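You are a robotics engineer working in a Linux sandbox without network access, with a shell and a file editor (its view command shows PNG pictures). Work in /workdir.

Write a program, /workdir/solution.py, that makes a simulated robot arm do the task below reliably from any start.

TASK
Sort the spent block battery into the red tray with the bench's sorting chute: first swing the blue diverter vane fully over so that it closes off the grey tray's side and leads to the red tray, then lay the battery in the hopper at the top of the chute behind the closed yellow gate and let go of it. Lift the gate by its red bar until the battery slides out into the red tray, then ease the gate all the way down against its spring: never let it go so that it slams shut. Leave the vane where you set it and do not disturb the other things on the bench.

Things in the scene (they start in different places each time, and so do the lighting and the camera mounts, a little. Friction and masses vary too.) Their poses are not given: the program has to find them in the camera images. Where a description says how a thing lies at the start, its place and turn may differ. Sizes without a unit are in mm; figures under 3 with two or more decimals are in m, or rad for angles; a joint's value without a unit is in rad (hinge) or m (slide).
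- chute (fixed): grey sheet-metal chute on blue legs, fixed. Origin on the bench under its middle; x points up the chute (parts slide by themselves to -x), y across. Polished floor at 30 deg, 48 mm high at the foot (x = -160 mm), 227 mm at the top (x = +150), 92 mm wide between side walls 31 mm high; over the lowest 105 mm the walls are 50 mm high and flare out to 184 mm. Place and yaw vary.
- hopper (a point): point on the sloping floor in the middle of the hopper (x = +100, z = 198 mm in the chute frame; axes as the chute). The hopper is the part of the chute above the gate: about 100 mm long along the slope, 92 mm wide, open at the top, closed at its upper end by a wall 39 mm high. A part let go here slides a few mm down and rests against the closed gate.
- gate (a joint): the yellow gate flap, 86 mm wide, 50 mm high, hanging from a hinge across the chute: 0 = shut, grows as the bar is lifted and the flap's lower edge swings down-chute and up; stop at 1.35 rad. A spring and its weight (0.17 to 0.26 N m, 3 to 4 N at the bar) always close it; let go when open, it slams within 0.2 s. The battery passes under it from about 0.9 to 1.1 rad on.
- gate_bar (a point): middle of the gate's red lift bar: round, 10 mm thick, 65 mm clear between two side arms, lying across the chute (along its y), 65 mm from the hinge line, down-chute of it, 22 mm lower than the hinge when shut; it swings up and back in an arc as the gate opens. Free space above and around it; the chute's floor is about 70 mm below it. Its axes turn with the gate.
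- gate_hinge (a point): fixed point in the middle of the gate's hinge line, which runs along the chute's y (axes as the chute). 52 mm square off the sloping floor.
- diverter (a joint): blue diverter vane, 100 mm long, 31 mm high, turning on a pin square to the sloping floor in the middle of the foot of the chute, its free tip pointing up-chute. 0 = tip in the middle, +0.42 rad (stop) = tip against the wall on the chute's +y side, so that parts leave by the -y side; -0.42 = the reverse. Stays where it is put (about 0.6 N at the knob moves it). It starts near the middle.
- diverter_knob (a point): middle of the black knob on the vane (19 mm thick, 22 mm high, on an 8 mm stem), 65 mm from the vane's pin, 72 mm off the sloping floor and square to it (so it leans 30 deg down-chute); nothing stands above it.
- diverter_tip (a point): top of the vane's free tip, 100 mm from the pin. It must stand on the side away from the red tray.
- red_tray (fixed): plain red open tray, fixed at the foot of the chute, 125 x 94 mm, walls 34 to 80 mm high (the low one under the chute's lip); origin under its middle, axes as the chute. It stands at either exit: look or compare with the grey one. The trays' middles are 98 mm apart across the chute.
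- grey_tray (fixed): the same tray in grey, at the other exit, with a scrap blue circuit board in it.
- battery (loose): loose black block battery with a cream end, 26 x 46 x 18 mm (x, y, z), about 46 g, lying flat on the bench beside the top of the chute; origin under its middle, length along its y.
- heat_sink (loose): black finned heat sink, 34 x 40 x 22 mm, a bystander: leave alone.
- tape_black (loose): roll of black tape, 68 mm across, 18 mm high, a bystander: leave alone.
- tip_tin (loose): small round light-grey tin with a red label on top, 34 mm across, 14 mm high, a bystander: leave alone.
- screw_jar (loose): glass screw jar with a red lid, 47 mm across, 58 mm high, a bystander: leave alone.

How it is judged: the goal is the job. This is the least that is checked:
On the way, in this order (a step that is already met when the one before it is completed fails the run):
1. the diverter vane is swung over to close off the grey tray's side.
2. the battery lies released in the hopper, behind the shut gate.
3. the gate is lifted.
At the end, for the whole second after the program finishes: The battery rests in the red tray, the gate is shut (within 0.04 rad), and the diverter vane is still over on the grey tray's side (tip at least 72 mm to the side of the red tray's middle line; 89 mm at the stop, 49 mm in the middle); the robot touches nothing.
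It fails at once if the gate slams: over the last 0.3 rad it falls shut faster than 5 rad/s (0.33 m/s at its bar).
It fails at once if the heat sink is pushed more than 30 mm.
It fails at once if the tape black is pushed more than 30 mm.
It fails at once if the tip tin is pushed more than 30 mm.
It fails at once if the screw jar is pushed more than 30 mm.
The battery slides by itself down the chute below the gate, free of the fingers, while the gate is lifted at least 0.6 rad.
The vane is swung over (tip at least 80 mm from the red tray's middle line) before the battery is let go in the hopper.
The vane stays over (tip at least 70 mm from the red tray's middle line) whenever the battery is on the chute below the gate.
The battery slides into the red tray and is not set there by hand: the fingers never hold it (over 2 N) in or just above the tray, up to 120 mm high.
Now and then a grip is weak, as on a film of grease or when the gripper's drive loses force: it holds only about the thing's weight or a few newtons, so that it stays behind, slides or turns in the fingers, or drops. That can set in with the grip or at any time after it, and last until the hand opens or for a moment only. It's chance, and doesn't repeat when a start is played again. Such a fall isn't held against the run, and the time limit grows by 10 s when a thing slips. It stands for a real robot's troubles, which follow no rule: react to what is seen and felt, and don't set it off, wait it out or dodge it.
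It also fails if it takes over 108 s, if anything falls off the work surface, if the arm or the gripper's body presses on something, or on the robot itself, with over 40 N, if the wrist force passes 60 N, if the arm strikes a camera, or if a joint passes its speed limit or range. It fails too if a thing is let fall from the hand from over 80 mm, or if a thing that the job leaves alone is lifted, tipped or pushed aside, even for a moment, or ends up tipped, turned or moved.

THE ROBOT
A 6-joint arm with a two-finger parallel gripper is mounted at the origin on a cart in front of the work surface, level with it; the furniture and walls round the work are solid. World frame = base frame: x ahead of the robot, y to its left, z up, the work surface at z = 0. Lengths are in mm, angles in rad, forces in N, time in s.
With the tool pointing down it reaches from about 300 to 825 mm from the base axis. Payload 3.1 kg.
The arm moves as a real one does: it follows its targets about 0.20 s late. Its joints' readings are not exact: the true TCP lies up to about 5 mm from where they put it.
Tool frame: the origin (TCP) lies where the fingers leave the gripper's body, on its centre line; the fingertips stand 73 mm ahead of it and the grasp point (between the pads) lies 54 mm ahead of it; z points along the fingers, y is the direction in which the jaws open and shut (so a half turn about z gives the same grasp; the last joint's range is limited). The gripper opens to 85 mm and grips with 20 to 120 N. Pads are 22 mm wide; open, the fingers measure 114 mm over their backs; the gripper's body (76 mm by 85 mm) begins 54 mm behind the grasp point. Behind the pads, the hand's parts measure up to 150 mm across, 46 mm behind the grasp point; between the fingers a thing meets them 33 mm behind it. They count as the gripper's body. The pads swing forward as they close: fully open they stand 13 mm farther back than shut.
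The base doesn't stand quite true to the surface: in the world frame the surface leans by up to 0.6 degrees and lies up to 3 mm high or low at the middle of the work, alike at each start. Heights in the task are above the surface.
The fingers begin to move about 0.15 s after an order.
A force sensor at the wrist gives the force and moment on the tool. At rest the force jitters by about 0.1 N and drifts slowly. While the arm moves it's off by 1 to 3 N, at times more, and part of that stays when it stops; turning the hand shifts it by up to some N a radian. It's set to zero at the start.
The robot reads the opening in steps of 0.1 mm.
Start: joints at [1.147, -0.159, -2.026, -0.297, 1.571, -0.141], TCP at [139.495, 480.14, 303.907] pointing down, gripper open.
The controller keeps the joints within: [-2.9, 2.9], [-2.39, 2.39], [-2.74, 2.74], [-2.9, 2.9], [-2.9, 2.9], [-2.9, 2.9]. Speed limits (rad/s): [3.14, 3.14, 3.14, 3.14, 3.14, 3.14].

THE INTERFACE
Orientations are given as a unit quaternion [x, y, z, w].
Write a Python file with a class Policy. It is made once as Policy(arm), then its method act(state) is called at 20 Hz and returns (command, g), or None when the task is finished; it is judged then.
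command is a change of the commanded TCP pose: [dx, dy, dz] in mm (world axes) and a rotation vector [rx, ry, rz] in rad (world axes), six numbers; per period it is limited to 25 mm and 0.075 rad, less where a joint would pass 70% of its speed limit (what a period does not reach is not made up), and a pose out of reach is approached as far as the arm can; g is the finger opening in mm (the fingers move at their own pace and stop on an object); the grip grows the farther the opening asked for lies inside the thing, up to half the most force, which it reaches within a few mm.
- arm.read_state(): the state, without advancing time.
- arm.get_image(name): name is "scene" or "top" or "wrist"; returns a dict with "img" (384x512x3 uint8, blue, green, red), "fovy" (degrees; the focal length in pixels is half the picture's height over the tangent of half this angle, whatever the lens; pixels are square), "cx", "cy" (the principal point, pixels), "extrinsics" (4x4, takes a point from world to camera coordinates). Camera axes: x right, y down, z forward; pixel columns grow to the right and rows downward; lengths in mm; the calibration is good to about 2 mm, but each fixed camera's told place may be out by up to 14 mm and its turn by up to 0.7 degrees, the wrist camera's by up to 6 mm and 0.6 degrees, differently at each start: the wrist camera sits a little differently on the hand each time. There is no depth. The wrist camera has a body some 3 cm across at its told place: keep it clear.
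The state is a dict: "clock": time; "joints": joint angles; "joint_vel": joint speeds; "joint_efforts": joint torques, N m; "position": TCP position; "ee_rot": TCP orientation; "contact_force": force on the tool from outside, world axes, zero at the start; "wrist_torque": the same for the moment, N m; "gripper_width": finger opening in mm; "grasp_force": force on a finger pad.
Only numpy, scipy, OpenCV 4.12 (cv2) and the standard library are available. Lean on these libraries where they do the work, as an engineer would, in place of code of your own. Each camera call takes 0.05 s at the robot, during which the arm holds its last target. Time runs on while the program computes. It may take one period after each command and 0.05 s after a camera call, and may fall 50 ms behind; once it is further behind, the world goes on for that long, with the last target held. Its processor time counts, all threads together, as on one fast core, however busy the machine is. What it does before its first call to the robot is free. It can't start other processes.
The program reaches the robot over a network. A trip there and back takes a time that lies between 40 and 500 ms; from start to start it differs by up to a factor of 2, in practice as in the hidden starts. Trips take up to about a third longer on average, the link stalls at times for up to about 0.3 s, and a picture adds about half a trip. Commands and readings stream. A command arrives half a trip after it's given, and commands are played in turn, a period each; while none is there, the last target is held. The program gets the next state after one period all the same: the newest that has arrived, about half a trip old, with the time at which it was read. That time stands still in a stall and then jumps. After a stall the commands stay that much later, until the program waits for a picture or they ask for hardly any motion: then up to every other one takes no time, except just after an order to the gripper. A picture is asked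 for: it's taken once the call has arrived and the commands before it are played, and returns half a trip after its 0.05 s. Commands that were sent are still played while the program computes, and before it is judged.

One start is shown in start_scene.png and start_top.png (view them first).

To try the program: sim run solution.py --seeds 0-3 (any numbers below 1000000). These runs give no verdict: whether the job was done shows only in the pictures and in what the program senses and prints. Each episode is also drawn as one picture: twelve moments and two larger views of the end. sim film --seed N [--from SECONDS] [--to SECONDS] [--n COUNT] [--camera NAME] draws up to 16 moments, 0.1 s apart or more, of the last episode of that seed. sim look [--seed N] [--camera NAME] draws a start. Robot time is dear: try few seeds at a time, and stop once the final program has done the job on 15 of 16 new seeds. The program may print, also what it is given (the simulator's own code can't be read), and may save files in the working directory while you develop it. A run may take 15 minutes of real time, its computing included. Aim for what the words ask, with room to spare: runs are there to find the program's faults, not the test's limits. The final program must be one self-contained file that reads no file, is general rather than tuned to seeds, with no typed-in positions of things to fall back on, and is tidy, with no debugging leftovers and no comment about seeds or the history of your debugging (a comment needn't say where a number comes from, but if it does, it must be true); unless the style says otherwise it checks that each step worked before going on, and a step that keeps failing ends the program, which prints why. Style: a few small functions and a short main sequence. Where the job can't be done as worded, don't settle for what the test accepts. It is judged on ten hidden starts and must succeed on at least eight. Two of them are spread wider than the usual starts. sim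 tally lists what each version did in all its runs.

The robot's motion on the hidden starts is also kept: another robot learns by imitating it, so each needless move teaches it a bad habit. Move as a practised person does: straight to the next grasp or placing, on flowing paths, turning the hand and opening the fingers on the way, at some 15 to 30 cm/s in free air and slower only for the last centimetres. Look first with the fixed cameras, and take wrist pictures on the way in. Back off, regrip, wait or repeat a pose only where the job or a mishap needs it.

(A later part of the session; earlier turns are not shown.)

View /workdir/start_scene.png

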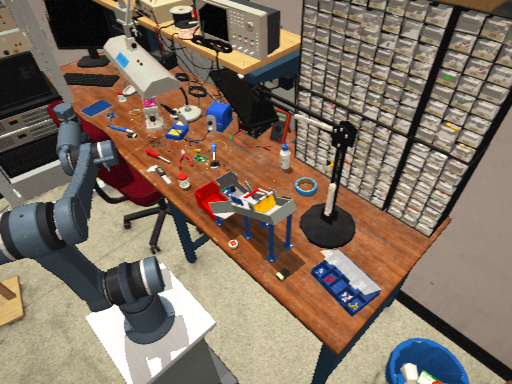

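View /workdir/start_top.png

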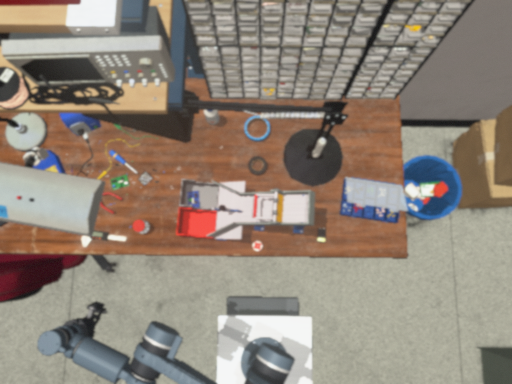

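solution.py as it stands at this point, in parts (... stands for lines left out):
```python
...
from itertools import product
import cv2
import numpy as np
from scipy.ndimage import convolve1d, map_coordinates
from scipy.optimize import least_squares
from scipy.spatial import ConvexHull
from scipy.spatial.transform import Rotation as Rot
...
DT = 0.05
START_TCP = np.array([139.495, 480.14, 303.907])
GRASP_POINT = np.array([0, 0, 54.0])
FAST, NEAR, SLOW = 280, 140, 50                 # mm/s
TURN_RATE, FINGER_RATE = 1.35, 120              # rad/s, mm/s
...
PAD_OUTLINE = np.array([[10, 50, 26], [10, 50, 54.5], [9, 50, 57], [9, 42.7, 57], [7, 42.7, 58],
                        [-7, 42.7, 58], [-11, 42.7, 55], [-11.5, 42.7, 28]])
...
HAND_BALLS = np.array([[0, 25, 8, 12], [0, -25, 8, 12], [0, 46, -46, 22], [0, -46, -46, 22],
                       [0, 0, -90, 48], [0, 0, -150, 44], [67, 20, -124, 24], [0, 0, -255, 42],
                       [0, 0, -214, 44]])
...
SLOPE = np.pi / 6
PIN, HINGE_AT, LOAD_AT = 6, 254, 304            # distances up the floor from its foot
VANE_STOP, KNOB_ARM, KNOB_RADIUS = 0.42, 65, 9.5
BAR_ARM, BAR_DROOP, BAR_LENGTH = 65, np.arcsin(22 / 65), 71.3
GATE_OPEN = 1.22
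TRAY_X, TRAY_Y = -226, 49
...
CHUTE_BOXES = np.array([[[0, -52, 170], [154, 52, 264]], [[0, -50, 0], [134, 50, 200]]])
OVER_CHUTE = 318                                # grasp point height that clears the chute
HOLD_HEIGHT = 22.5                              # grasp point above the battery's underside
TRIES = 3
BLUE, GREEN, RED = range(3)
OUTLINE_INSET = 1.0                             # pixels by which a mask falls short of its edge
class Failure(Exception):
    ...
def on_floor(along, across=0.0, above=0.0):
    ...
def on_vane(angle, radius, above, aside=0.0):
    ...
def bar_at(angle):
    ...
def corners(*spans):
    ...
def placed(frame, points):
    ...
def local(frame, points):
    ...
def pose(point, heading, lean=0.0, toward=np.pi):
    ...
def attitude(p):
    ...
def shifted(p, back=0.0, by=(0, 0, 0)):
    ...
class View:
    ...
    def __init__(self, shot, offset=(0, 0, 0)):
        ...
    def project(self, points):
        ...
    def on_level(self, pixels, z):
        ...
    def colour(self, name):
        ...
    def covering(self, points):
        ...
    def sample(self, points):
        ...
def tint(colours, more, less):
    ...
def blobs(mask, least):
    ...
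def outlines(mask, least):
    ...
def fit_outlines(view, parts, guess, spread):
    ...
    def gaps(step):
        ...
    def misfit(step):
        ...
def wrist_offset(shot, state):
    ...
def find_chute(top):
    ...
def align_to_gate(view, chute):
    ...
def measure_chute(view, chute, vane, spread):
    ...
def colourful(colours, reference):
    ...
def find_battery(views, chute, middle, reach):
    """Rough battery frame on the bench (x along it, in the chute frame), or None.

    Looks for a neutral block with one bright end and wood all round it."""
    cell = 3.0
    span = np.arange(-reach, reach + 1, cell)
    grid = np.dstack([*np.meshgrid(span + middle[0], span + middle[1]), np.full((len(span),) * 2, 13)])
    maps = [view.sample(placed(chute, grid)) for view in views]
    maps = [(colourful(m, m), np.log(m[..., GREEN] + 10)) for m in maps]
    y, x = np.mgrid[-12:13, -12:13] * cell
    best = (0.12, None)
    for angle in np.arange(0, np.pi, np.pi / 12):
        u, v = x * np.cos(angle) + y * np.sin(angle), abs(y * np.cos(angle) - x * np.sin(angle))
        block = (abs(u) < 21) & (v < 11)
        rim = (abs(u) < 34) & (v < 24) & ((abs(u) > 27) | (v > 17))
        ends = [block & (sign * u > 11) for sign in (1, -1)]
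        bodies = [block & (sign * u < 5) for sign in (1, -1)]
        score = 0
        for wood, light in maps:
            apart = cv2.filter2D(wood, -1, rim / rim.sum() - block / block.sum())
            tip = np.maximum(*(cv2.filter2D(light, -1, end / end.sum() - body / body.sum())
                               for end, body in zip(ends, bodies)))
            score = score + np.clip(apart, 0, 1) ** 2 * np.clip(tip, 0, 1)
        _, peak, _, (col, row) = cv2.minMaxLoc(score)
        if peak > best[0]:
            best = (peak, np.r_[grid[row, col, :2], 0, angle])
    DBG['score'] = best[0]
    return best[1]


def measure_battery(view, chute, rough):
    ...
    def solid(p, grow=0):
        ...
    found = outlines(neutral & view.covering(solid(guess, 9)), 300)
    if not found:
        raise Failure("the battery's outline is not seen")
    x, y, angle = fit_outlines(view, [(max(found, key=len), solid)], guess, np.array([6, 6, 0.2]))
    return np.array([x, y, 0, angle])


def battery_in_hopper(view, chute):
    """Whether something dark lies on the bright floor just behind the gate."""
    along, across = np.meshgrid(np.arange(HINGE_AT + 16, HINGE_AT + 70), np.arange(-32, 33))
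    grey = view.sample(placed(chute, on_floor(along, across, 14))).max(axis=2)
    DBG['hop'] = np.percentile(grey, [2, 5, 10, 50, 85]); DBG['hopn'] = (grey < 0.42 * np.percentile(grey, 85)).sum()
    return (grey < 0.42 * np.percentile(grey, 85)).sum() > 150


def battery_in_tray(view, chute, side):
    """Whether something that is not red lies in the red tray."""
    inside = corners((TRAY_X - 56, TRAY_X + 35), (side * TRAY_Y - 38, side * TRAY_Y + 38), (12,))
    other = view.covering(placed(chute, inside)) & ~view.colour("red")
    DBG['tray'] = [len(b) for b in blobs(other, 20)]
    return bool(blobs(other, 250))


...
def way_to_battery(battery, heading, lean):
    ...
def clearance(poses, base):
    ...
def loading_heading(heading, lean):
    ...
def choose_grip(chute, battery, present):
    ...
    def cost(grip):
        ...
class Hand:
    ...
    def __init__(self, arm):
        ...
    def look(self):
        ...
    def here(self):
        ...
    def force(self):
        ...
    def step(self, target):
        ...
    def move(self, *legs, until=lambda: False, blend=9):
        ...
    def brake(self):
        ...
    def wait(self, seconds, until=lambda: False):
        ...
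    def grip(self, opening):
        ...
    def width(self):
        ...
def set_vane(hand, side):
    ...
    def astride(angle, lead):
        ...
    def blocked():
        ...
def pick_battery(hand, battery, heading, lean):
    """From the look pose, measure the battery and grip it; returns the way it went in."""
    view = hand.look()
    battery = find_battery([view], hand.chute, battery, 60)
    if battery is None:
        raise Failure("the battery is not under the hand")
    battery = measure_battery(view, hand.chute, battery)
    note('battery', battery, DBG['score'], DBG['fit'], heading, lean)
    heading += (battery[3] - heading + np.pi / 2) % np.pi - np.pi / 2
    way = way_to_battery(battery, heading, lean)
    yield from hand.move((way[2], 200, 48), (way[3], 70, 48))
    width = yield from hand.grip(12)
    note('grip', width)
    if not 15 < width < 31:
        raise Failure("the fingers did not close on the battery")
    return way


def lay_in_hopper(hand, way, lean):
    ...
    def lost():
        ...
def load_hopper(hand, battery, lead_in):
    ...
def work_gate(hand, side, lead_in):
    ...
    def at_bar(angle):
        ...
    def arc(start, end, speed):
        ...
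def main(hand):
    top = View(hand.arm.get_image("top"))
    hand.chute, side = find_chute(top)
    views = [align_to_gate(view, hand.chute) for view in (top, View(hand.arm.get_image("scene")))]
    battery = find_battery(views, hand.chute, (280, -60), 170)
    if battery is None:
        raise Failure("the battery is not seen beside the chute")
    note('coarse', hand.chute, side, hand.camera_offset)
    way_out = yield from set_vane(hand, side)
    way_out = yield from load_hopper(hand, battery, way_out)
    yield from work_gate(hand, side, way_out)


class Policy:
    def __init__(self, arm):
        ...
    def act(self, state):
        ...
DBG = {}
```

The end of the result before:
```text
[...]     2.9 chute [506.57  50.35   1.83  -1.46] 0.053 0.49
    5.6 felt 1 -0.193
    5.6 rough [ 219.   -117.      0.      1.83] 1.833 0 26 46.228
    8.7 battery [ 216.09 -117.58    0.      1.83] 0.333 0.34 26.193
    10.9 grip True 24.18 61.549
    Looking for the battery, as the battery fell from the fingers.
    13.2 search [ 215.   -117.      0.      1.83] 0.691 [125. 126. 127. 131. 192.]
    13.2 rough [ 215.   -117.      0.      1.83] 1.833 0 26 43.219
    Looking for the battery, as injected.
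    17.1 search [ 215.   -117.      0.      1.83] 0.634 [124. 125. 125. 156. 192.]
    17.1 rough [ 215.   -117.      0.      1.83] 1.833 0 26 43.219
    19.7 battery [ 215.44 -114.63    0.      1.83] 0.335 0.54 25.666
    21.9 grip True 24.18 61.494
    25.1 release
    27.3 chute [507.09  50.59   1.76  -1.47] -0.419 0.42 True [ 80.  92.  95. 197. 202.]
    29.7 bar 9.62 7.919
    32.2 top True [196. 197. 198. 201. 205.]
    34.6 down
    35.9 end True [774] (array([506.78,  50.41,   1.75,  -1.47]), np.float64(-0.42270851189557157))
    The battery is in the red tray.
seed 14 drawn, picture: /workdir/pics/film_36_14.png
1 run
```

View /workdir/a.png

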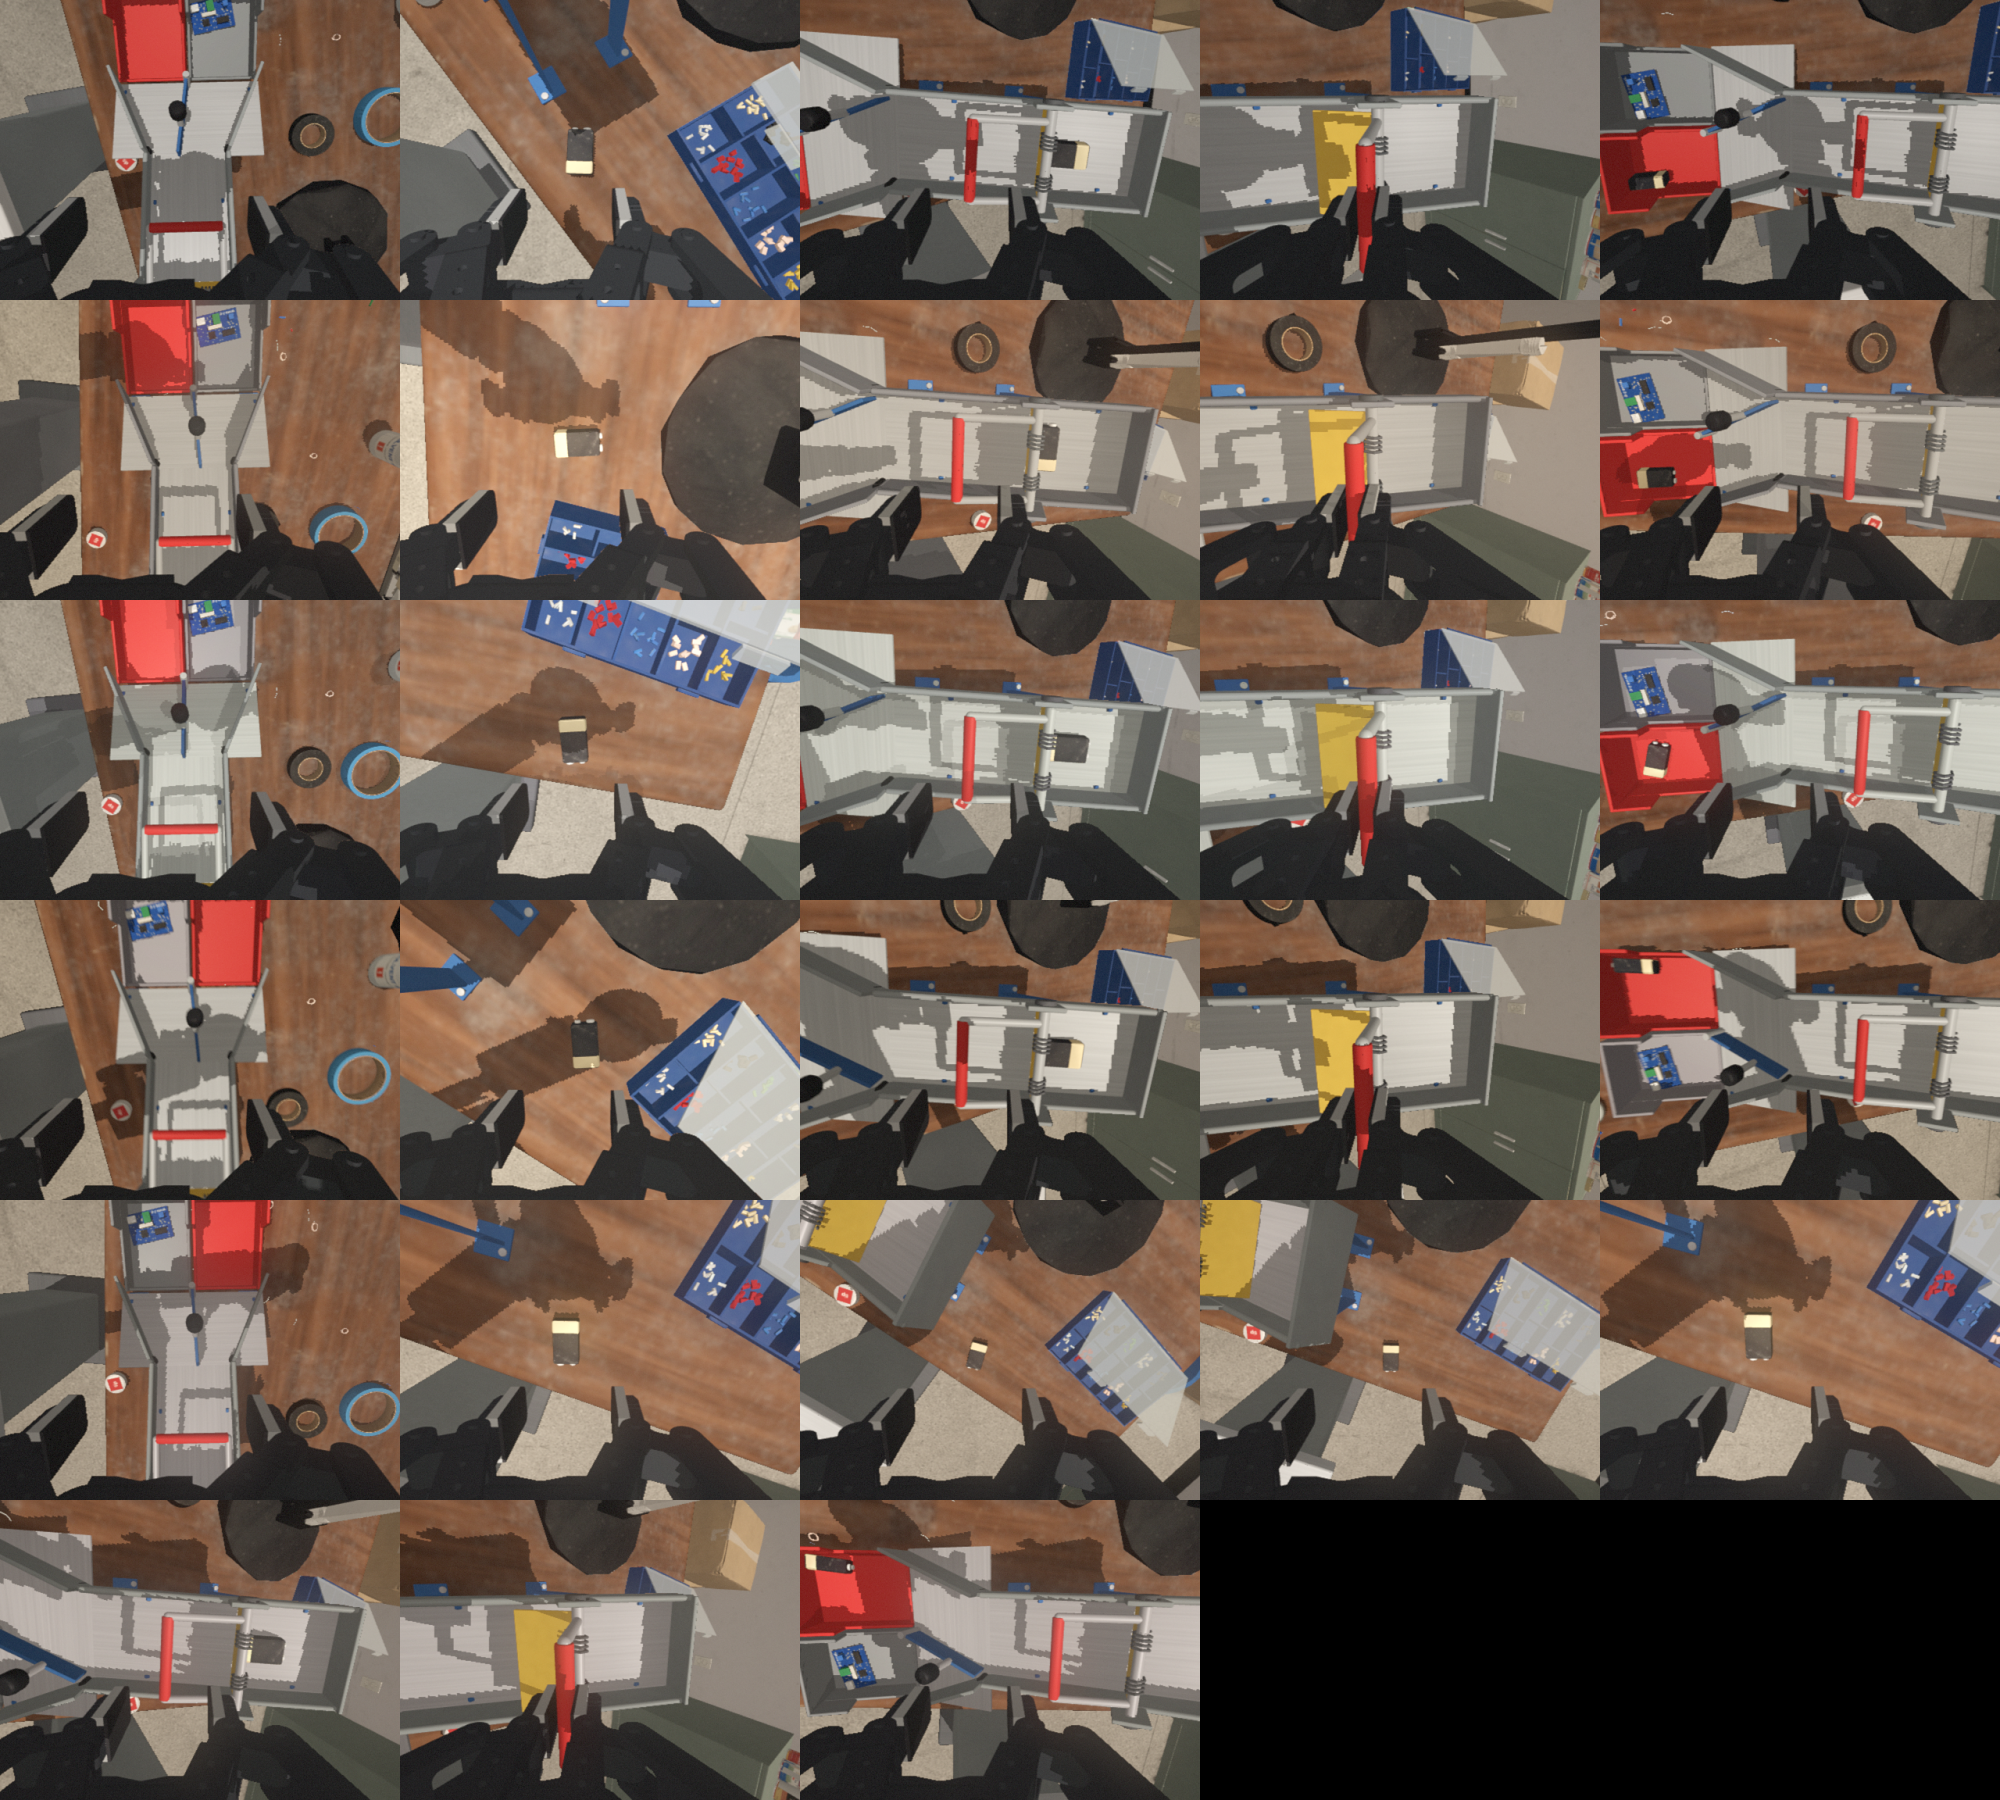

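```bash
cd /workdir; python3 - <<'E'
s=open('dev.py').read()
def rep(a,b):
    global s
    assert s.count(a)==1,a
    s=s.replace(a,b)
rep('''        for across, ahead in (((gap, 110), 74), ((-gap, -110), 74), ((-50, 50), 25)):
            view.hidden |= self.tool_view.covering(corners((-14, 14), across, (0, ahead)))
''','''        finger = np.vstack([corners((-12, 12), (gap, gap + 16), (74,)), corners((-20, 20), (gap, 85), (15,))])
        for part in (finger, finger * [1, -1, 1], corners((-20, 20), (-85, 85), (0, 15))):
            view.hidden |= self.tool_view.covering(part)
''')
rep('blobs(other, 250)','blobs(other, 200)')
rep('def battery_in_hopper(view, chute):','def battery_in_hopper(view, chute, darker_than=0.7):')
rep('< 0.6 * np.percentile','< darker_than * np.percentile')
rep('not battery_in_hopper(hand.look(), hand.chute)','not battery_in_hopper(hand.look(), hand.chute, darker_than=0.58)')
rep('best = (0.12, None)','best = (0.05 + 0.05 * len(views), None)')
rep('''    if battery_in_hopper(views[0], hand.chute):
        return None
''','')
rep('''    if battery is None:
        raise Failure("the battery is lost''','''    if battery is None and not battery_in_hopper(views[0], hand.chute):
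        raise Failure("the battery is lost''')
rep(", DBG['score'], DBG['hop'])",", DBG['score'])")
open('dev.py','w').write(s)
E
cat > strip.py <<'E'
import re
s=open('dev.py').read()
s='\n'.join(l for l in s.split('\n') if not re.match(r'\s*(note\(|DBG)',l))
open('solution.py','w').write(s.rstrip()+'\n')
E
python3 strip.py; grep -c DBG solution.py; cat > t13.py <<'E'
from dev import *
import pickle
o=[]
for s in (0,1,13,18,2,10):
    L=pickle.load(open('d/r%d.pkl'%s,'rb'));st=L['st'][0][0]
    class A:
        n=0
        def read_state(s): return st
        def get_image(s,n): s.n+=1; return L['shots'][0 if s.n==1 else -1][1]
    h=Hand(A());h.target[6]=44;v=h.look();side=[a[2] for _,a in L['notes'] if a[0]=='coarse'][0]
    print(battery_in_tray(v,L['st'][-1][2],side),DBG['tray']);m=v.img.copy();m[v.hidden]|=np.uint8([0,100,0]);o.append(m)
cv2.imwrite('a.png',np.vstack([np.hstack(o[:3]),np.hstack(o[3:])]))
E
python3 t13.py; cat solution.py; awk 'length>105' solution.py
```

View /workdir/a.png

```text
0
True [686]
True [1087]
True [1136]
True [882]
True [34, 823]
True [1233]
"""Sort the spent battery into the red tray: set the vane, load the hopper, work the gate.

Lengths are in mm, angles in rad. A hand pose is [x, y, z, heading, lean_x, lean_y]: the grasp
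point, the direction of the hand's camera side, and the rotation vector that tips it off vertical.
Poses are planned in the chute's frame (x up the chute, z up from the bench).
"""
from itertools import product

import cv2
import numpy as np
from scipy.ndimage import convolve1d, map_coordinates
from scipy.optimize import least_squares
from scipy.spatial import ConvexHull
from scipy.spatial.transform import Rotation as Rot

cv2.setNumThreads(1)

# Robot
DT = 0.05
START_TCP = np.array([139.495, 480.14, 303.907])
GRASP_POINT = np.array([0, 0, 54.0])
FAST, NEAR, SLOW = 280, 140, 50                 # mm/s
TURN_RATE, FINGER_RATE = 1.35, 120              # rad/s, mm/s
SHOULDER_SKEW = 0.14                            # the arm points this far to the right of the hand
# Outline of one fully open pad, in the tool frame.
PAD_OUTLINE = np.array([[10, 50, 26], [10, 50, 54.5], [9, 50, 57], [9, 42.7, 57], [7, 42.7, 58],
                        [-7, 42.7, 58], [-11, 42.7, 55], [-11.5, 42.7, 28]])
# Balls (x, y, z, radius) that cover the hand, its camera and the wrist, about the grasp point.
HAND_BALLS = np.array([[0, 32, 4, 14], [0, -32, 4, 14], [0, 49, -46, 22], [0, -49, -46, 22],
                       [0, 0, -90, 48], [0, 0, -150, 42], [67, 20, -124, 24], [0, 0, -255, 40],
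                       [0, 0, -214, 40]])

# Chute, in its own frame
SLOPE = np.pi / 6
PIN, HINGE_AT, LOAD_AT = 6, 254, 304            # distances up the floor from its foot
VANE_STOP, KNOB_ARM, KNOB_RADIUS = 0.42, 65, 9.5
BAR_ARM, BAR_DROOP, BAR_LENGTH = 65, np.arcsin(22 / 65), 71.3
GATE_OPEN = 1.22
TRAY_X, TRAY_Y = -226, 49
# Boxes (low corner, high corner) round the chute's top and its legs.
CHUTE_BOXES = np.array([[[0, -52, 170], [154, 52, 264]], [[0, -50, 0], [134, 50, 200]]])
OVER_CHUTE = 318                                # grasp point height that clears the chute
HOLD_HEIGHT = 22.5                              # grasp point above the battery's underside
TRIES = 3
BLUE, GREEN, RED = range(3)
OUTLINE_INSET = 1.0                             # pixels by which a mask falls short of its edge


class Failure(Exception):
    """A step that did not work."""


class BatteryLost(Failure):
    """The battery is not where it should be and has to be looked for."""


# ---------------------------------------------------------------- geometry

def on_floor(along, across=0.0, above=0.0):
    """Chute-frame point from distances along, across and square off the sloping floor."""
    c, s = np.cos(SLOPE), np.sin(SLOPE)
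    return np.stack(np.broadcast_arrays(-160 + c * along - s * above, across,
                                        48 + s * along + c * above), axis=-1)


def on_vane(angle, radius, above, aside=0.0):
    c, s = np.cos(angle), np.sin(angle)
    return on_floor(PIN + c * radius - s * aside, s * radius + c * aside, above)


def bar_at(angle):
    rise = angle - BAR_DROOP
    return on_floor(HINGE_AT, 0, 52) + BAR_ARM * np.array([-np.cos(rise), 0, np.sin(rise)])


def corners(*spans):
    return np.array(list(product(*spans)), float)


def placed(frame, points):
    """Points given in a frame [x, y, z, yaw], in that frame's parent."""
    c, s = np.cos(frame[3]), np.sin(frame[3])
    return np.asarray(points) @ np.array([[c, s, 0], [-s, c, 0], [0, 0, 1]]) + frame[:3]


def local(frame, points):
    return placed([0, 0, 0, -frame[3]], np.asarray(points) - frame[:3])


def pose(point, heading, lean=0.0, toward=np.pi):
    """Hand pose whose wrist leans off the vertical in the direction `toward`."""
    return np.r_[point, heading, -lean * np.sin(toward), lean * np.cos(toward)]


def attitude(p):
    return Rot.from_rotvec([p[4], p[5], 0]) * Rot.from_euler("xz", [np.pi, p[3]])


def shifted(p, back=0.0, by=(0, 0, 0)):
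    """The pose drawn back along the fingers and moved by an offset."""
    return np.r_[p[:3] - attitude(p).apply([0, 0, back]) + by, p[3:]]


# ---------------------------------------------------------------- vision

class View:
    """A picture with its pinhole model; `offset` corrects the camera's told place."""

    def __init__(self, shot, offset=(0, 0, 0)):
        self.img = cv2.GaussianBlur(shot["img"], (0, 0), 0.7)
        focal = self.img.shape[0] / 2 / np.tan(np.radians(shot["fovy"]) / 2)
        self.K = np.array([[focal, 0, shot["cx"]], [0, focal, shot["cy"]], [0, 0, 1]])
        self.E = np.array(shot["extrinsics"])[:3]
        self.E[:, 3] -= offset
        self.hidden = np.zeros(self.img.shape[:2], bool)

    def project(self, points):
        q = (points @ self.E[:, :3].T + self.E[:, 3]) @ self.K.T
        return q[..., :2] / q[..., 2:]

    def on_level(self, pixels, z):
        """World points at height z seen at these pixels."""
        eye = -self.E[:, 3] @ self.E[:, :3]
        rays = np.c_[pixels, np.ones(len(pixels))] @ np.linalg.inv(self.K).T @ self.E[:, :3]
        return eye + rays * (z - eye[2]) / rays[:, 2:]

    def colour(self, name):
        hue, sat, val = cv2.split(cv2.cvtColor(self.img, cv2.COLOR_BGR2HSV))
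        masks = {"red": ((hue < 5) | (hue > 170)) & (sat > 90),
                 "yellow": (hue > 17) & (hue < 32) & (sat > 135)}
        return masks[name] & (val > 45)

    def covering(self, points):
        """Mask of the convex solid with these world corners."""
        hull = cv2.convexHull(np.round(self.project(points)).astype(np.int32))
        return cv2.fillConvexPoly(np.zeros(self.img.shape[:2], np.uint8), hull, 1) > 0

    def sample(self, points):
        """Colours seen at a grid of world points; the median colour where they are out of sight."""
        pixels = self.project(points).astype(np.float32)
        colours = cv2.remap(self.img, pixels, None, cv2.INTER_LINEAR).astype(np.float32)
        seen = cv2.remap((~self.hidden).astype(np.uint8), pixels, None, cv2.INTER_NEAREST) > 0
        if seen.any():
            colours[~seen] = np.median(colours[seen], axis=0)
        return colours


def tint(colours, more, less):
    """How far one colour channel exceeds another, whatever the brightness."""
    a, b = colours[..., more].astype(np.float32), colours[..., less]
    return (a - b) / (a + b + 10)


def blobs(mask, least):
    """Pixel lists of the mask's connected patches of at least this area."""
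    count, labels, stats, _ = cv2.connectedComponentsWithStats(mask.astype(np.uint8))
    return [cv2.findNonZero((labels == i).astype(np.uint8))[:, 0]
            for i in range(1, count) if stats[i, cv2.CC_STAT_AREA] >= least]


def outlines(mask, least):
    found, _ = cv2.findContours(mask.astype(np.uint8), cv2.RETR_EXTERNAL, cv2.CHAIN_APPROX_NONE)
    return [c[:, 0].astype(float) for c in found if cv2.contourArea(c) >= least]


def fit_outlines(view, parts, guess, spread):
    """Parameters that lay convex solids on their outlines; parts are (outline, solid(params))."""
    def gaps(step):
        result = []
        for outline, solid in parts:
            sides = ConvexHull(view.project(solid(guess + step * spread))).equations
            result.append((outline @ sides[:, :2].T + sides[:, 2]).max(axis=1) + OUTLINE_INSET)
        return np.concatenate(result)

    def misfit(step):
        gap = gaps(step)
        return np.r_[step, 0.35 * gap / (1 + gap ** 2) ** 0.25]

    step = least_squares(misfit, np.zeros(len(guess)), ftol=1e-3, max_nfev=25).x
    if np.median(abs(gaps(step))) > 2.5:
        raise Failure("what the wrist camera sees does not match the model")
    return guess + step * spread


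def wrist_offset(view):
    """The wrist camera's mounting error, from a view of the open pads in the tool frame."""
    edges = cv2.GaussianBlur(np.log(view.img.mean(axis=2) + 20), (0, 0), 0.7)
    slope_v, slope_u = np.gradient(edges)
    pads = np.array([PAD_OUTLINE, PAD_OUTLINE * [1, -1, 1]])
    lines = np.linspace(pads[:, :-1], pads[:, 1:], 7)
    along = view.project(lines[-1]) - view.project(lines[0])
    along /= np.linalg.norm(along, axis=-1, keepdims=True) ** 0.5
    best = np.zeros(3)
    for steps in (np.linspace(-7.5, 7.5, 13), np.linspace(-1, 1, 7)):
        offsets = best + corners(steps, steps, steps)
        pixels = view.project(lines[1:-1] - (offsets @ view.E[:, :3])[:, None, None, None])
        du, dv = (map_coordinates(g, [pixels[..., 1], pixels[..., 0]], order=1)
                  for g in (slope_u, slope_v))
        across = abs(du * along[..., 1] - dv * along[..., 0])
        best = offsets[across.sum(axis=(1, 2, 3)).argmax()]
    return best


def find_chute(top):
    """Rough chute frame and the red tray's side (+1 or -1), from gate, bar and tray colours."""
    gate_middle = on_floor(HINGE_AT, 0, 22)
    gate_to_bar, gate_to_tray = gate_middle[0] - bar_at(0)[0], gate_middle[0] - TRAY_X + 8
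    reds = blobs(top.colour("red"), 15)
    bars = [top.on_level(b, bar_at(0)[2]).mean(axis=0) for b in reds if len(b) < 200]
    trays = [top.on_level(b, 35).mean(axis=0) for b in reds if len(b) > 400]
    gates = [top.on_level(b, gate_middle[2]).mean(axis=0) for b in blobs(top.colour("yellow"), 40)]
    options = []
    for gate, bar, tray in product(gates, bars, trays):
        near, far = complex(*(gate - bar)[:2]), complex(*(gate - tray)[:2])
        side = -np.sign(np.angle(far / near))
        yaw = np.angle(far / complex(gate_to_tray, -side * TRAY_Y))
        error = (abs(near - gate_to_bar * np.exp(1j * yaw))
                 + abs(abs(far) - np.hypot(gate_to_tray, TRAY_Y)))
        options.append((error, np.r_[placed(np.r_[gate, yaw], -gate_middle), yaw], side))
    if not options or min(o[0] for o in options) > 35:
        raise Failure("the chute is not seen from above")
    return min(options, key=lambda o: o[0])[1:]


def align_to_gate(view, chute):
    """Take out a fixed camera's aiming error, so that it sees the gate where the chute has it."""
    expected = view.project(placed(chute, on_floor(HINGE_AT, 0, 24)))
    errors = [b.mean(axis=0) - expected for b in blobs(view.colour("yellow"), 40)]
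    errors = [e for e in errors if np.linalg.norm(e) < 20]
    if errors:
        view.K[:2, 2] += min(errors, key=np.linalg.norm)
    return view


def measure_chute(view, chute, vane, spread):
    """Chute frame and vane angle, from the shut gate's bar and the vane in a wrist picture."""
    turn = np.linspace(0, 2 * np.pi, 16, endpoint=False)
    rod = bar_at(0) + np.array([[5 * np.cos(a), y * BAR_LENGTH / 2, 5 * np.sin(a)]
                                for a in turn for y in (-1, 1)])
    plate = corners((3, 100), (1, 31), (-1.8, 1.8)).T
    expected = view.covering(placed(chute, rod))
    middle = view.project(placed(chute, bar_at(0)))
    bars = [c for c in outlines(view.colour("red"), expected.sum() / 2)
            if cv2.contourArea(c.astype(np.int32)) < expected.sum() * 2]
    if not bars:
        raise Failure("the gate's bar is not seen")
    bar = min(bars, key=lambda c: np.linalg.norm(c.mean(axis=0) - middle))
    seen = view.on_level(bar, placed(chute, bar_at(0))[2]).mean(axis=0)
    guess = np.r_[chute[:3] + seen - placed(chute, bar_at(0)), chute[3], vane]
    sweep = np.vstack([on_vane(a, *corners((0, 108), (0, 36), (-8, 8)).T) for a in (-0.42, 0, 0.42)])
    sweep, blueness = view.covering(placed(guess, sweep)), tint(view.img, BLUE, RED)
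    blue = outlines(sweep & (blueness > np.median(blueness[sweep]) + 0.08), 35)
    if not blue:
        raise Failure("the vane is not seen")
    parts = [(bar, lambda p: placed(p, rod)),
             (np.vstack(blue), lambda p: placed(p, on_vane(p[4], *plate)))]
    fitted = fit_outlines(view, parts, guess, np.r_[spread, 0.3])
    return fitted[:4], fitted[4]


def colourful(colours, reference):
    """0 where a colour is neutral; 1 where it is as brown as the reference bench, or blue."""
    brown = tint(colours, RED, GREEN) / max(np.percentile(tint(reference, RED, GREEN), 70), 0.08)
    return np.clip(np.maximum(brown, 8 * (tint(colours, BLUE, RED) - 0.08)), 0, 1)


def find_battery(views, chute, middle, reach):
    """Rough battery frame on the bench (x along it, in the chute frame), or None.

    Looks for a neutral block with one bright end and wood all round it."""
    cell = 3.0
    span = np.arange(-reach - 36, reach + 37, cell)
    grid = np.dstack([*np.meshgrid(span + middle[0], span + middle[1]), np.full((len(span),) * 2, 13)])
    maps = [view.sample(placed(chute, grid)) for view in views]
    maps = [(colourful(m, m), np.log(m[..., GREEN] + 10)) for m in maps]
    y, x = np.mgrid[-12:13, -12:13] * cell
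    best = (0.05 + 0.05 * len(views), None)
    for angle in np.arange(0, np.pi, np.pi / 12):
        u, v = x * np.cos(angle) + y * np.sin(angle), abs(y * np.cos(angle) - x * np.sin(angle))
        block = (abs(u) < 21) & (v < 11)
        rim = (abs(u) < 34) & (v < 24) & ((abs(u) > 27) | (v > 17))
        ends = [block & (sign * u > 11) for sign in (1, -1)]
        bodies = [block & (sign * u < 5) for sign in (1, -1)]
        score = 0
        for wood, light in maps:
            apart = cv2.filter2D(wood, -1, rim / rim.sum() - block / block.sum())
            tip = np.maximum(*(cv2.filter2D(light, -1, end / end.sum() - body / body.sum())
                               for end, body in zip(ends, bodies)))
            score = score + np.clip(apart, 0, 1) ** 2 * np.clip(tip, 0, 1)
        _, peak, _, (col, row) = cv2.minMaxLoc(score[12:-12, 12:-12])
        if peak > best[0]:
            best = (peak, np.r_[grid[row + 12, col + 12, :2], 0, angle])
    return best[1]


def measure_battery(view, chute, rough):
    """Battery frame fitted to its outline in a wrist picture; it may lie flat or on its side."""
    def solid(p, grow=0):
        half = p[3] / 2 + grow
        box = corners((-23 - grow, 23 + grow), (-half, half), (0, 44 - p[3]))
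        return placed(chute, placed([p[0], p[1], 0, p[2]], box))

    guess = np.r_[rough[[0, 1, 3]], 26]
    labels = np.full(view.hidden.shape, cv2.GC_BGD, np.uint8)
    for grow, label in ((7, cv2.GC_PR_BGD), (0, cv2.GC_PR_FGD), (-8, cv2.GC_FGD)):
        labels[view.covering(solid(guess, grow))] = label
    left, top, width, height = cv2.boundingRect(view.covering(solid(guess, 14)).astype(np.uint8))
    window = np.s_[top:top + height, left:left + width]
    labels[window], *_ = cv2.grabCut(view.img[window], labels[window].copy(), None, None, None, 2,
                                     cv2.GC_INIT_WITH_MASK)
    found = outlines(np.isin(labels, (cv2.GC_FGD, cv2.GC_PR_FGD)), 0)
    x, y, angle, _ = fit_outlines(view, [(max(found, key=len), solid)], guess, np.array([6, 6, 0.2, 2]))
    return np.array([x, y, 0, angle])


def find_parts_box(top, chute):
    """Posts (x, y, height) that stand for the blue parts box and its raised pale lid."""
    blue = (tint(top.img, BLUE, RED) > 0.18).astype(np.uint8)
    pale = (tint(top.img, RED, GREEN) < 0.05) & (top.img[..., GREEN] > 0.9 * np.median(top.img))
< truncated lines 327-375 >
... hopper, such that a leaning grip leans away from the gate."""
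    return 0.0 if lean > 0 or (lean == 0 and heading < np.pi / 2) else np.pi


def choose_grip(chute, battery, present, posts):
    """Heading, lean and span of the grip that keeps clear of things with the least turning.

    The battery is taken by its sides, or by its ends where there is no room for that."""
    base, (x, y, _) = local(chute, [0, 0, 0]), placed(chute, battery[:3])
    wrist_middle = np.arctan2(y, x) - SHOULDER_SKEW - chute[3]
    posts = posts[np.linalg.norm(posts[:, :2] - battery[:2], axis=1) < 150]
    options = []
    for quarter, lean in product(range(-4, 5), (0, 0.2, -0.2, 0.4, -0.4)):
        heading, by_ends = battery[3] + quarter * np.pi / 2, quarter % 2
        if abs(heading - wrist_middle) < 2.6:
            high, look, _, grasp = way_to_battery(battery, heading, lean)
            gap = clearance([*np.linspace(high, look, 4), *np.linspace(look, grasp, 5)[1:]], base, posts)
            turning = abs(heading - present) + abs(heading - loading_heading(heading, lean))
            cost = turning + 3 * abs(lean) + 4 * by_ends + 0.5 * max(0, 22 - gap)
            options.append((cost, gap, heading, lean, 46 if by_ends else 26))
    _, gap, *grip = min(options)
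    if gap < -8:
        raise Failure("there is no room for the hand round the battery")
    return grip


# ---------------------------------------------------------------- motion

class Hand:
    """Streams smooth paths to the arm and keeps track of what it has been told."""

    def __init__(self, arm):
        self.arm, self.state = arm, arm.read_state()
        x, y, _ = Rot.from_quat(self.state["ee_rot"]).apply([1, 0, 0])
        self.target = np.r_[pose(START_TCP - GRASP_POINT, np.arctan2(y, x)), 85]
        shot = arm.get_image("wrist")
        tool = np.eye(4)
        tool[:3] = np.c_[Rot.from_quat(self.state["ee_rot"]).as_matrix(), self.state["position"]]
        shot = {**shot, "extrinsics": shot["extrinsics"] @ tool}
        self.camera_offset = wrist_offset(View(shot))
        self.tool_view = View(shot, self.camera_offset)
        self.chute, self.pace = None, np.zeros(7)

    def look(self):
        """A wrist picture, with the parts that the hand itself covers marked as hidden."""
        view, gap = View(self.arm.get_image("wrist"), self.camera_offset), self.target[6] / 2 - 2
        finger = np.vstack([corners((-12, 12), (gap, gap + 16), (74,)), corners((-20, 20), (gap, 85), (15,))])
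        for part in (finger, finger * [1, -1, 1], corners((-20, 20), (-85, 85), (0, 15))):
            view.hidden |= self.tool_view.covering(part)
        return view

    def here(self):
        """The commanded pose in the chute frame."""
        p, yaw = self.target, self.chute[3]
        return np.r_[local(self.chute, p[:3]), p[3] - yaw, local([0, 0, 0, yaw], [p[4], p[5], 0])[:2]]

    def tip(self):
        """The grasp point as last read, in the chute frame."""
        reach = Rot.from_quat(self.state["ee_rot"]).apply(GRASP_POINT)
        return local(self.chute, self.state["position"] + reach)

    def step(self, target):
        old, new = attitude(self.target), attitude(target)
        shift = target[:3] - new.apply(GRASP_POINT) - self.target[:3] + old.apply(GRASP_POINT)
        self.target = target
        return np.r_[shift, (new * old.inv()).as_rotvec()], float(target[6])

    def move(self, *legs, until=lambda: False, blend=9):
        """Run through legs (pose, speed, opening), rounding corners; True if `until` stopped it."""
        path, yaw = [self.target], self.chute[3]
        for p, speed, opening in legs:
            goal = np.r_[placed(self.chute, p[:3]), p[3] + yaw,
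                         placed([0, 0, 0, yaw], [p[4], p[5], 0])[:2], opening]
            change = goal - path[-1]
            time = max(np.linalg.norm(change[:3]) / speed, np.linalg.norm(change[3:6]) / TURN_RATE,
                       abs(change[6]) / FINGER_RATE, DT)
            path += list(np.linspace(path[-1], goal, int(np.ceil(time / DT)) + 1)[1:])
        window = np.hanning(blend + 2)[1:-1]
        path = np.pad(path[1:], ((blend // 2,) * 2, (0, 0)), "edge")
        path[:blend // 2] = self.target
        for target in convolve1d(path, window / window.sum(), axis=0, mode="nearest"):
            if until():
                yield from self.brake()
                return True
            self.pace = target - self.target
            yield self.step(target)
        return False

    def brake(self):
        if np.linalg.norm(self.pace[:3]) > SLOW * DT:
            for share in (0.75, 0.5, 0.25):
                yield self.step(self.target + share * self.pace)

    def wait(self, seconds, until=lambda: False):
        for _ in range(round(seconds / DT)):
            if until():
                return True
            yield self.step(self.target)
        return until()

    def order_fingers(self, opening):
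        self.target = np.r_[self.target[:6], opening]

    def grip(self, opening, size, firm):
        """Close on a thing no thicker than `size`; True once the pads press with `firm` N."""
        self.order_fingers(opening)
        yield from self.wait(1.6, lambda: self.width() < size + 1 or self.squeeze() > firm)
        return (yield from self.wait(0.4, lambda: self.squeeze() > firm))

    def width(self):
        return self.state["gripper_width"]

    def squeeze(self):
        return self.state["grasp_force"]


# ---------------------------------------------------------------- the job
# A step returns the legs that take the hand away again, so that the next can run on from them.

def set_vane(hand, side):
    """Straddle the knob and sweep it away from the red tray's side until the stop is felt."""
    opening, stop = 34, -side * VANE_STOP
    play = opening / 2 - KNOB_RADIUS

    def astride(angle, lead):
        return pose(on_vane(angle, KNOB_ARM, 72) + [0, -side * lead, 10], np.pi)

    def blocked():
        return hand.squeeze() > 1.3 and np.linalg.norm(hand.tip() - hand.here()[:3]) < 5

    def arrived():
        return abs(hand.tip()[1] - hand.here()[1]) < 0.3

    yield from hand.move((pose([-95, 0, 310], np.pi), FAST, 85))
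    hand.chute, vane = measure_chute(hand.look(), hand.chute, 0, [10, 10, 2.5, 0.05])
    start = astride(vane, 0)
    legs = [(shifted(start, back=35), FAST, opening), (start, 80, opening),
            (astride(stop, play - 3), SLOW, opening)]
    for beyond in (1, 3, 5, 7):
        yield from hand.move(*legs, (astride(stop, play + beyond), 20, opening), blend=7 if legs else 1)
        yield from hand.wait(1.3, lambda: blocked() or arrived())
        if (yield from hand.wait(0.1, blocked)):
            clear = astride(stop, 1)
            return [(shifted(clear, back=3), SLOW, opening), (shifted(clear, back=70), FAST, opening)]
        legs = []
    raise Failure("the vane's stop is not felt where it should be")


def sight_battery(hand, rough):
    """The battery's exact frame, from a wrist picture taken above it."""
    view = hand.look()
    rough = find_battery([view], hand.chute, rough, 24)
    if rough is None:
        raise BatteryLost("the battery is not under the hand")
    try:
        battery = measure_battery(view, hand.chute, rough)
    except Failure as why:
        raise BatteryLost(why) from why
    return battery


def carry_to_hopper(hand, way, lean):
    """Lift the battery over the chute's top end and lower it to the floor; False if it slips out."""
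    high, look, above, grasp = way
    release = pose(on_floor(LOAD_AT, 0, HOLD_HEIGHT + 3), loading_heading(grasp[3], lean),
                   SLOPE - abs(lean))
    over = np.r_[release[:2], OVER_CHUTE, release[3:]]
    turning = np.r_[high[:3], 0.65 * high[3:] + 0.35 * over[3:]]
    size = min((18, 26, 46), key=lambda side: abs(side - 1.5 - hand.width()))

    def slipped():
        return hand.width() < size - 5

    # The grip eases near the floor, so that a battery that has shifted can settle against it.
    yield from hand.move((above, NEAR, 12), (look, FAST, 12), (turning, FAST, 12), (over, FAST, 12),
                         (shifted(release, by=(-1, 0, 25)), 200, size - 0.6), (release, SLOW, size - 0.6),
                         until=slipped)
    return not slipped()


def load_hopper(hand, battery, posts, legs):
    """Pick the battery off the bench and let go of it in the hopper."""
    heading, lean, span = choose_grip(hand.chute, battery, hand.here()[3], posts)
    high, look, *_ = way_to_battery(battery, heading, lean)
    opening = span + 22
    if hand.here()[0] < 0:
        past_gate = np.r_[40, high[1] / 3, OVER_CHUTE - 15, (high + hand.here())[3:] / 2]
        legs = legs + [(past_gate, FAST, opening)]
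    legs = legs + [(high, FAST, opening)]
    for _ in range(TRIES):
        yield from hand.move(*legs, (look, FAST, opening))
        seen = sight_battery(hand, battery)
        turn = (seen[3] - battery[3] + np.pi / 2) % np.pi - np.pi / 2
        if abs(turn) > 0.6:
            raise BatteryLost("the battery has turned")
        way = way_to_battery(seen, heading + turn, lean)
        yield from hand.move((way[2], 200, opening), (way[3], 70, opening))
        gripped = (yield from hand.grip(12, span, 20)) and span - 12 < hand.width() < span + 4
        if gripped and (yield from carry_to_hopper(hand, way, lean)):
            yield from hand.wait(0.1)
            hand.order_fingers(span + 9)
            yield from hand.wait(0.15)
            return [(shifted(hand.here(), by=(-8, 0, 62)), 200, span + 9)]
        if hand.here()[2] > 220:
            raise BatteryLost("the battery fell from the fingers")
        print("The grip on the battery did not hold; taking it again.")
        hand.order_fingers(opening)
        yield from hand.wait(0.25)
        legs = [(way[2], NEAR, opening)] if hand.here()[2] < way[2][2] else []
    raise Failure("the battery cannot be held")


def search_battery(hand, legs):
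    """Look from above the chute's top end; the battery's rough frame, or None if in the hopper."""
    if legs:
        yield from hand.move(*legs)
    here = hand.here()
    clear = np.r_[max(here[0], 240) if here[0] > 160 else here[0], here[1], OVER_CHUTE, here[3:]]
    heading = np.clip(here[3], 1.0, 2.1)
    yield from hand.move((clear, FAST, 60), (pose([190, -40, OVER_CHUTE], heading), FAST, 60))
    views = [hand.look()]
    views += [align_to_gate(View(hand.arm.get_image(name)), hand.chute) for name in ("top", "scene")]
    battery = find_battery(views, hand.chute, (220, -40), 230)
    if battery is None and not battery_in_hopper(views[0], hand.chute):
        raise Failure("the battery is lost and cannot be found")
    return battery


def at_bar(angle):
    """Hand pose on the bar, one finger beneath it; draws back as the bar rolls on that finger."""
    return shifted(pose(bar_at(angle), np.pi / 2, 0.75), back=5 * angle)


def face_gate(hand, side, legs):
    """From just off the bar, measure it and check the vane and the loaded hopper."""
    yield from hand.move(*legs, (shifted(pose(bar_at(0), np.pi / 2, 0.5), back=90), FAST, 44))
    view = hand.look()
    hand.chute, vane = measure_chute(view, hand.chute, -side * VANE_STOP, [3, 3, 0.3, 0.005])
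    if -side * vane < VANE_STOP - 0.1:
        raise Failure("the vane is not over")
    if not battery_in_hopper(view, hand.chute):
        raise BatteryLost("the battery is not in the hopper")


def fill_hopper(hand, side, battery, posts, legs):
    """Get the battery into the hopper, looking for it again whenever it goes astray."""
    for _ in range(TRIES + 1):
        try:
            if battery is None:
                battery, legs = (yield from search_battery(hand, legs)), []
            if battery is not None:
                legs = yield from load_hopper(hand, battery, posts, legs)
            return (yield from face_gate(hand, side, legs))
        except BatteryLost as why:
            print(f"Looking for the battery, as {why}.")
            battery, legs = None, []
    raise Failure("the battery keeps going astray")


def work_gate(hand):
    """Hold the bar lightly, lift it and ease it shut again; True if the battery left the hopper."""
    hold, emptied = 9.5, False

    def arc(start, end):
        return [(at_bar(a), 66, hold) for a in np.linspace(start, end, 9)[1:]]

    def giving_way():
        return hand.width() > hold + 4

    yield from hand.move((shifted(at_bar(0), back=35), NEAR, 30), (at_bar(0), 80, 26))
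    if (yield from hand.grip(hold, 10, 3)):
        yield from hand.move(*arc(0, GATE_OPEN), until=giving_way)
        for _ in range(TRIES):
            if emptied or (yield from hand.wait(0.5, giving_way)):
                break
            emptied = not battery_in_hopper(hand.look(), hand.chute, darker_than=0.58)
        lifted = min(np.linspace(0, GATE_OPEN, 60),
                     key=lambda a: np.linalg.norm(at_bar(a)[:3] - hand.here()[:3]))
        yield from hand.move(*arc(lifted, min(lifted, 0.15)), (at_bar(0), 30, hold))
        yield from hand.wait(0.1)
    yield from hand.move((at_bar(0), SLOW, 12), (at_bar(0), SLOW, 16), (at_bar(0), SLOW, 28),
                         (shifted(at_bar(0), back=35), NEAR, 34),
                         (pose([-112, 0, 285], np.pi / 2, 0.1), 200, 44))
    return emptied


def empty_hopper(hand, side):
    """Work the gate until the battery has slid out, and see that it lies in the red tray."""
    for _ in range(TRIES):
        emptied = yield from work_gate(hand)
        view = hand.look()
        if battery_in_tray(view, hand.chute, side):
            return
        if emptied:
            raise Failure("the battery left the hopper but is not seen in the red tray")
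        print("The battery has not come down; lifting the gate again.")
        yield from face_gate(hand, side, [])
    raise Failure("the battery does not leave the hopper")


def main(hand):
    top, scene = (View(hand.arm.get_image(name)) for name in ("top", "scene"))
    hand.chute, side = find_chute(top)
    views = [align_to_gate(view, hand.chute) for view in (top, scene)]
    battery = find_battery(views, hand.chute, (300, -60), 156)
    posts = find_parts_box(top, hand.chute)

    legs = yield from set_vane(hand, side)
    yield from fill_hopper(hand, side, battery, posts, legs)
    yield from empty_hopper(hand, side)
    print("The battery is in the red tray.")


class Policy:
    def __init__(self, arm):
        self.hand = Hand(arm)
        self.steps = main(self.hand)

    def act(self, state):
        self.hand.state = state
        try:
            return next(self.steps, None)
        except Failure as why:
            print("Stopped:", why)
            return None
        finger = np.vstack([corners((-12, 12), (gap, gap + 16), (74,)), corners((-20, 20), (gap, 85), (15,))])
                         (shifted(release, by=(-1, 0, 25)), 200, size - 0.6), (release, SLOW, size - 0.6),
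```

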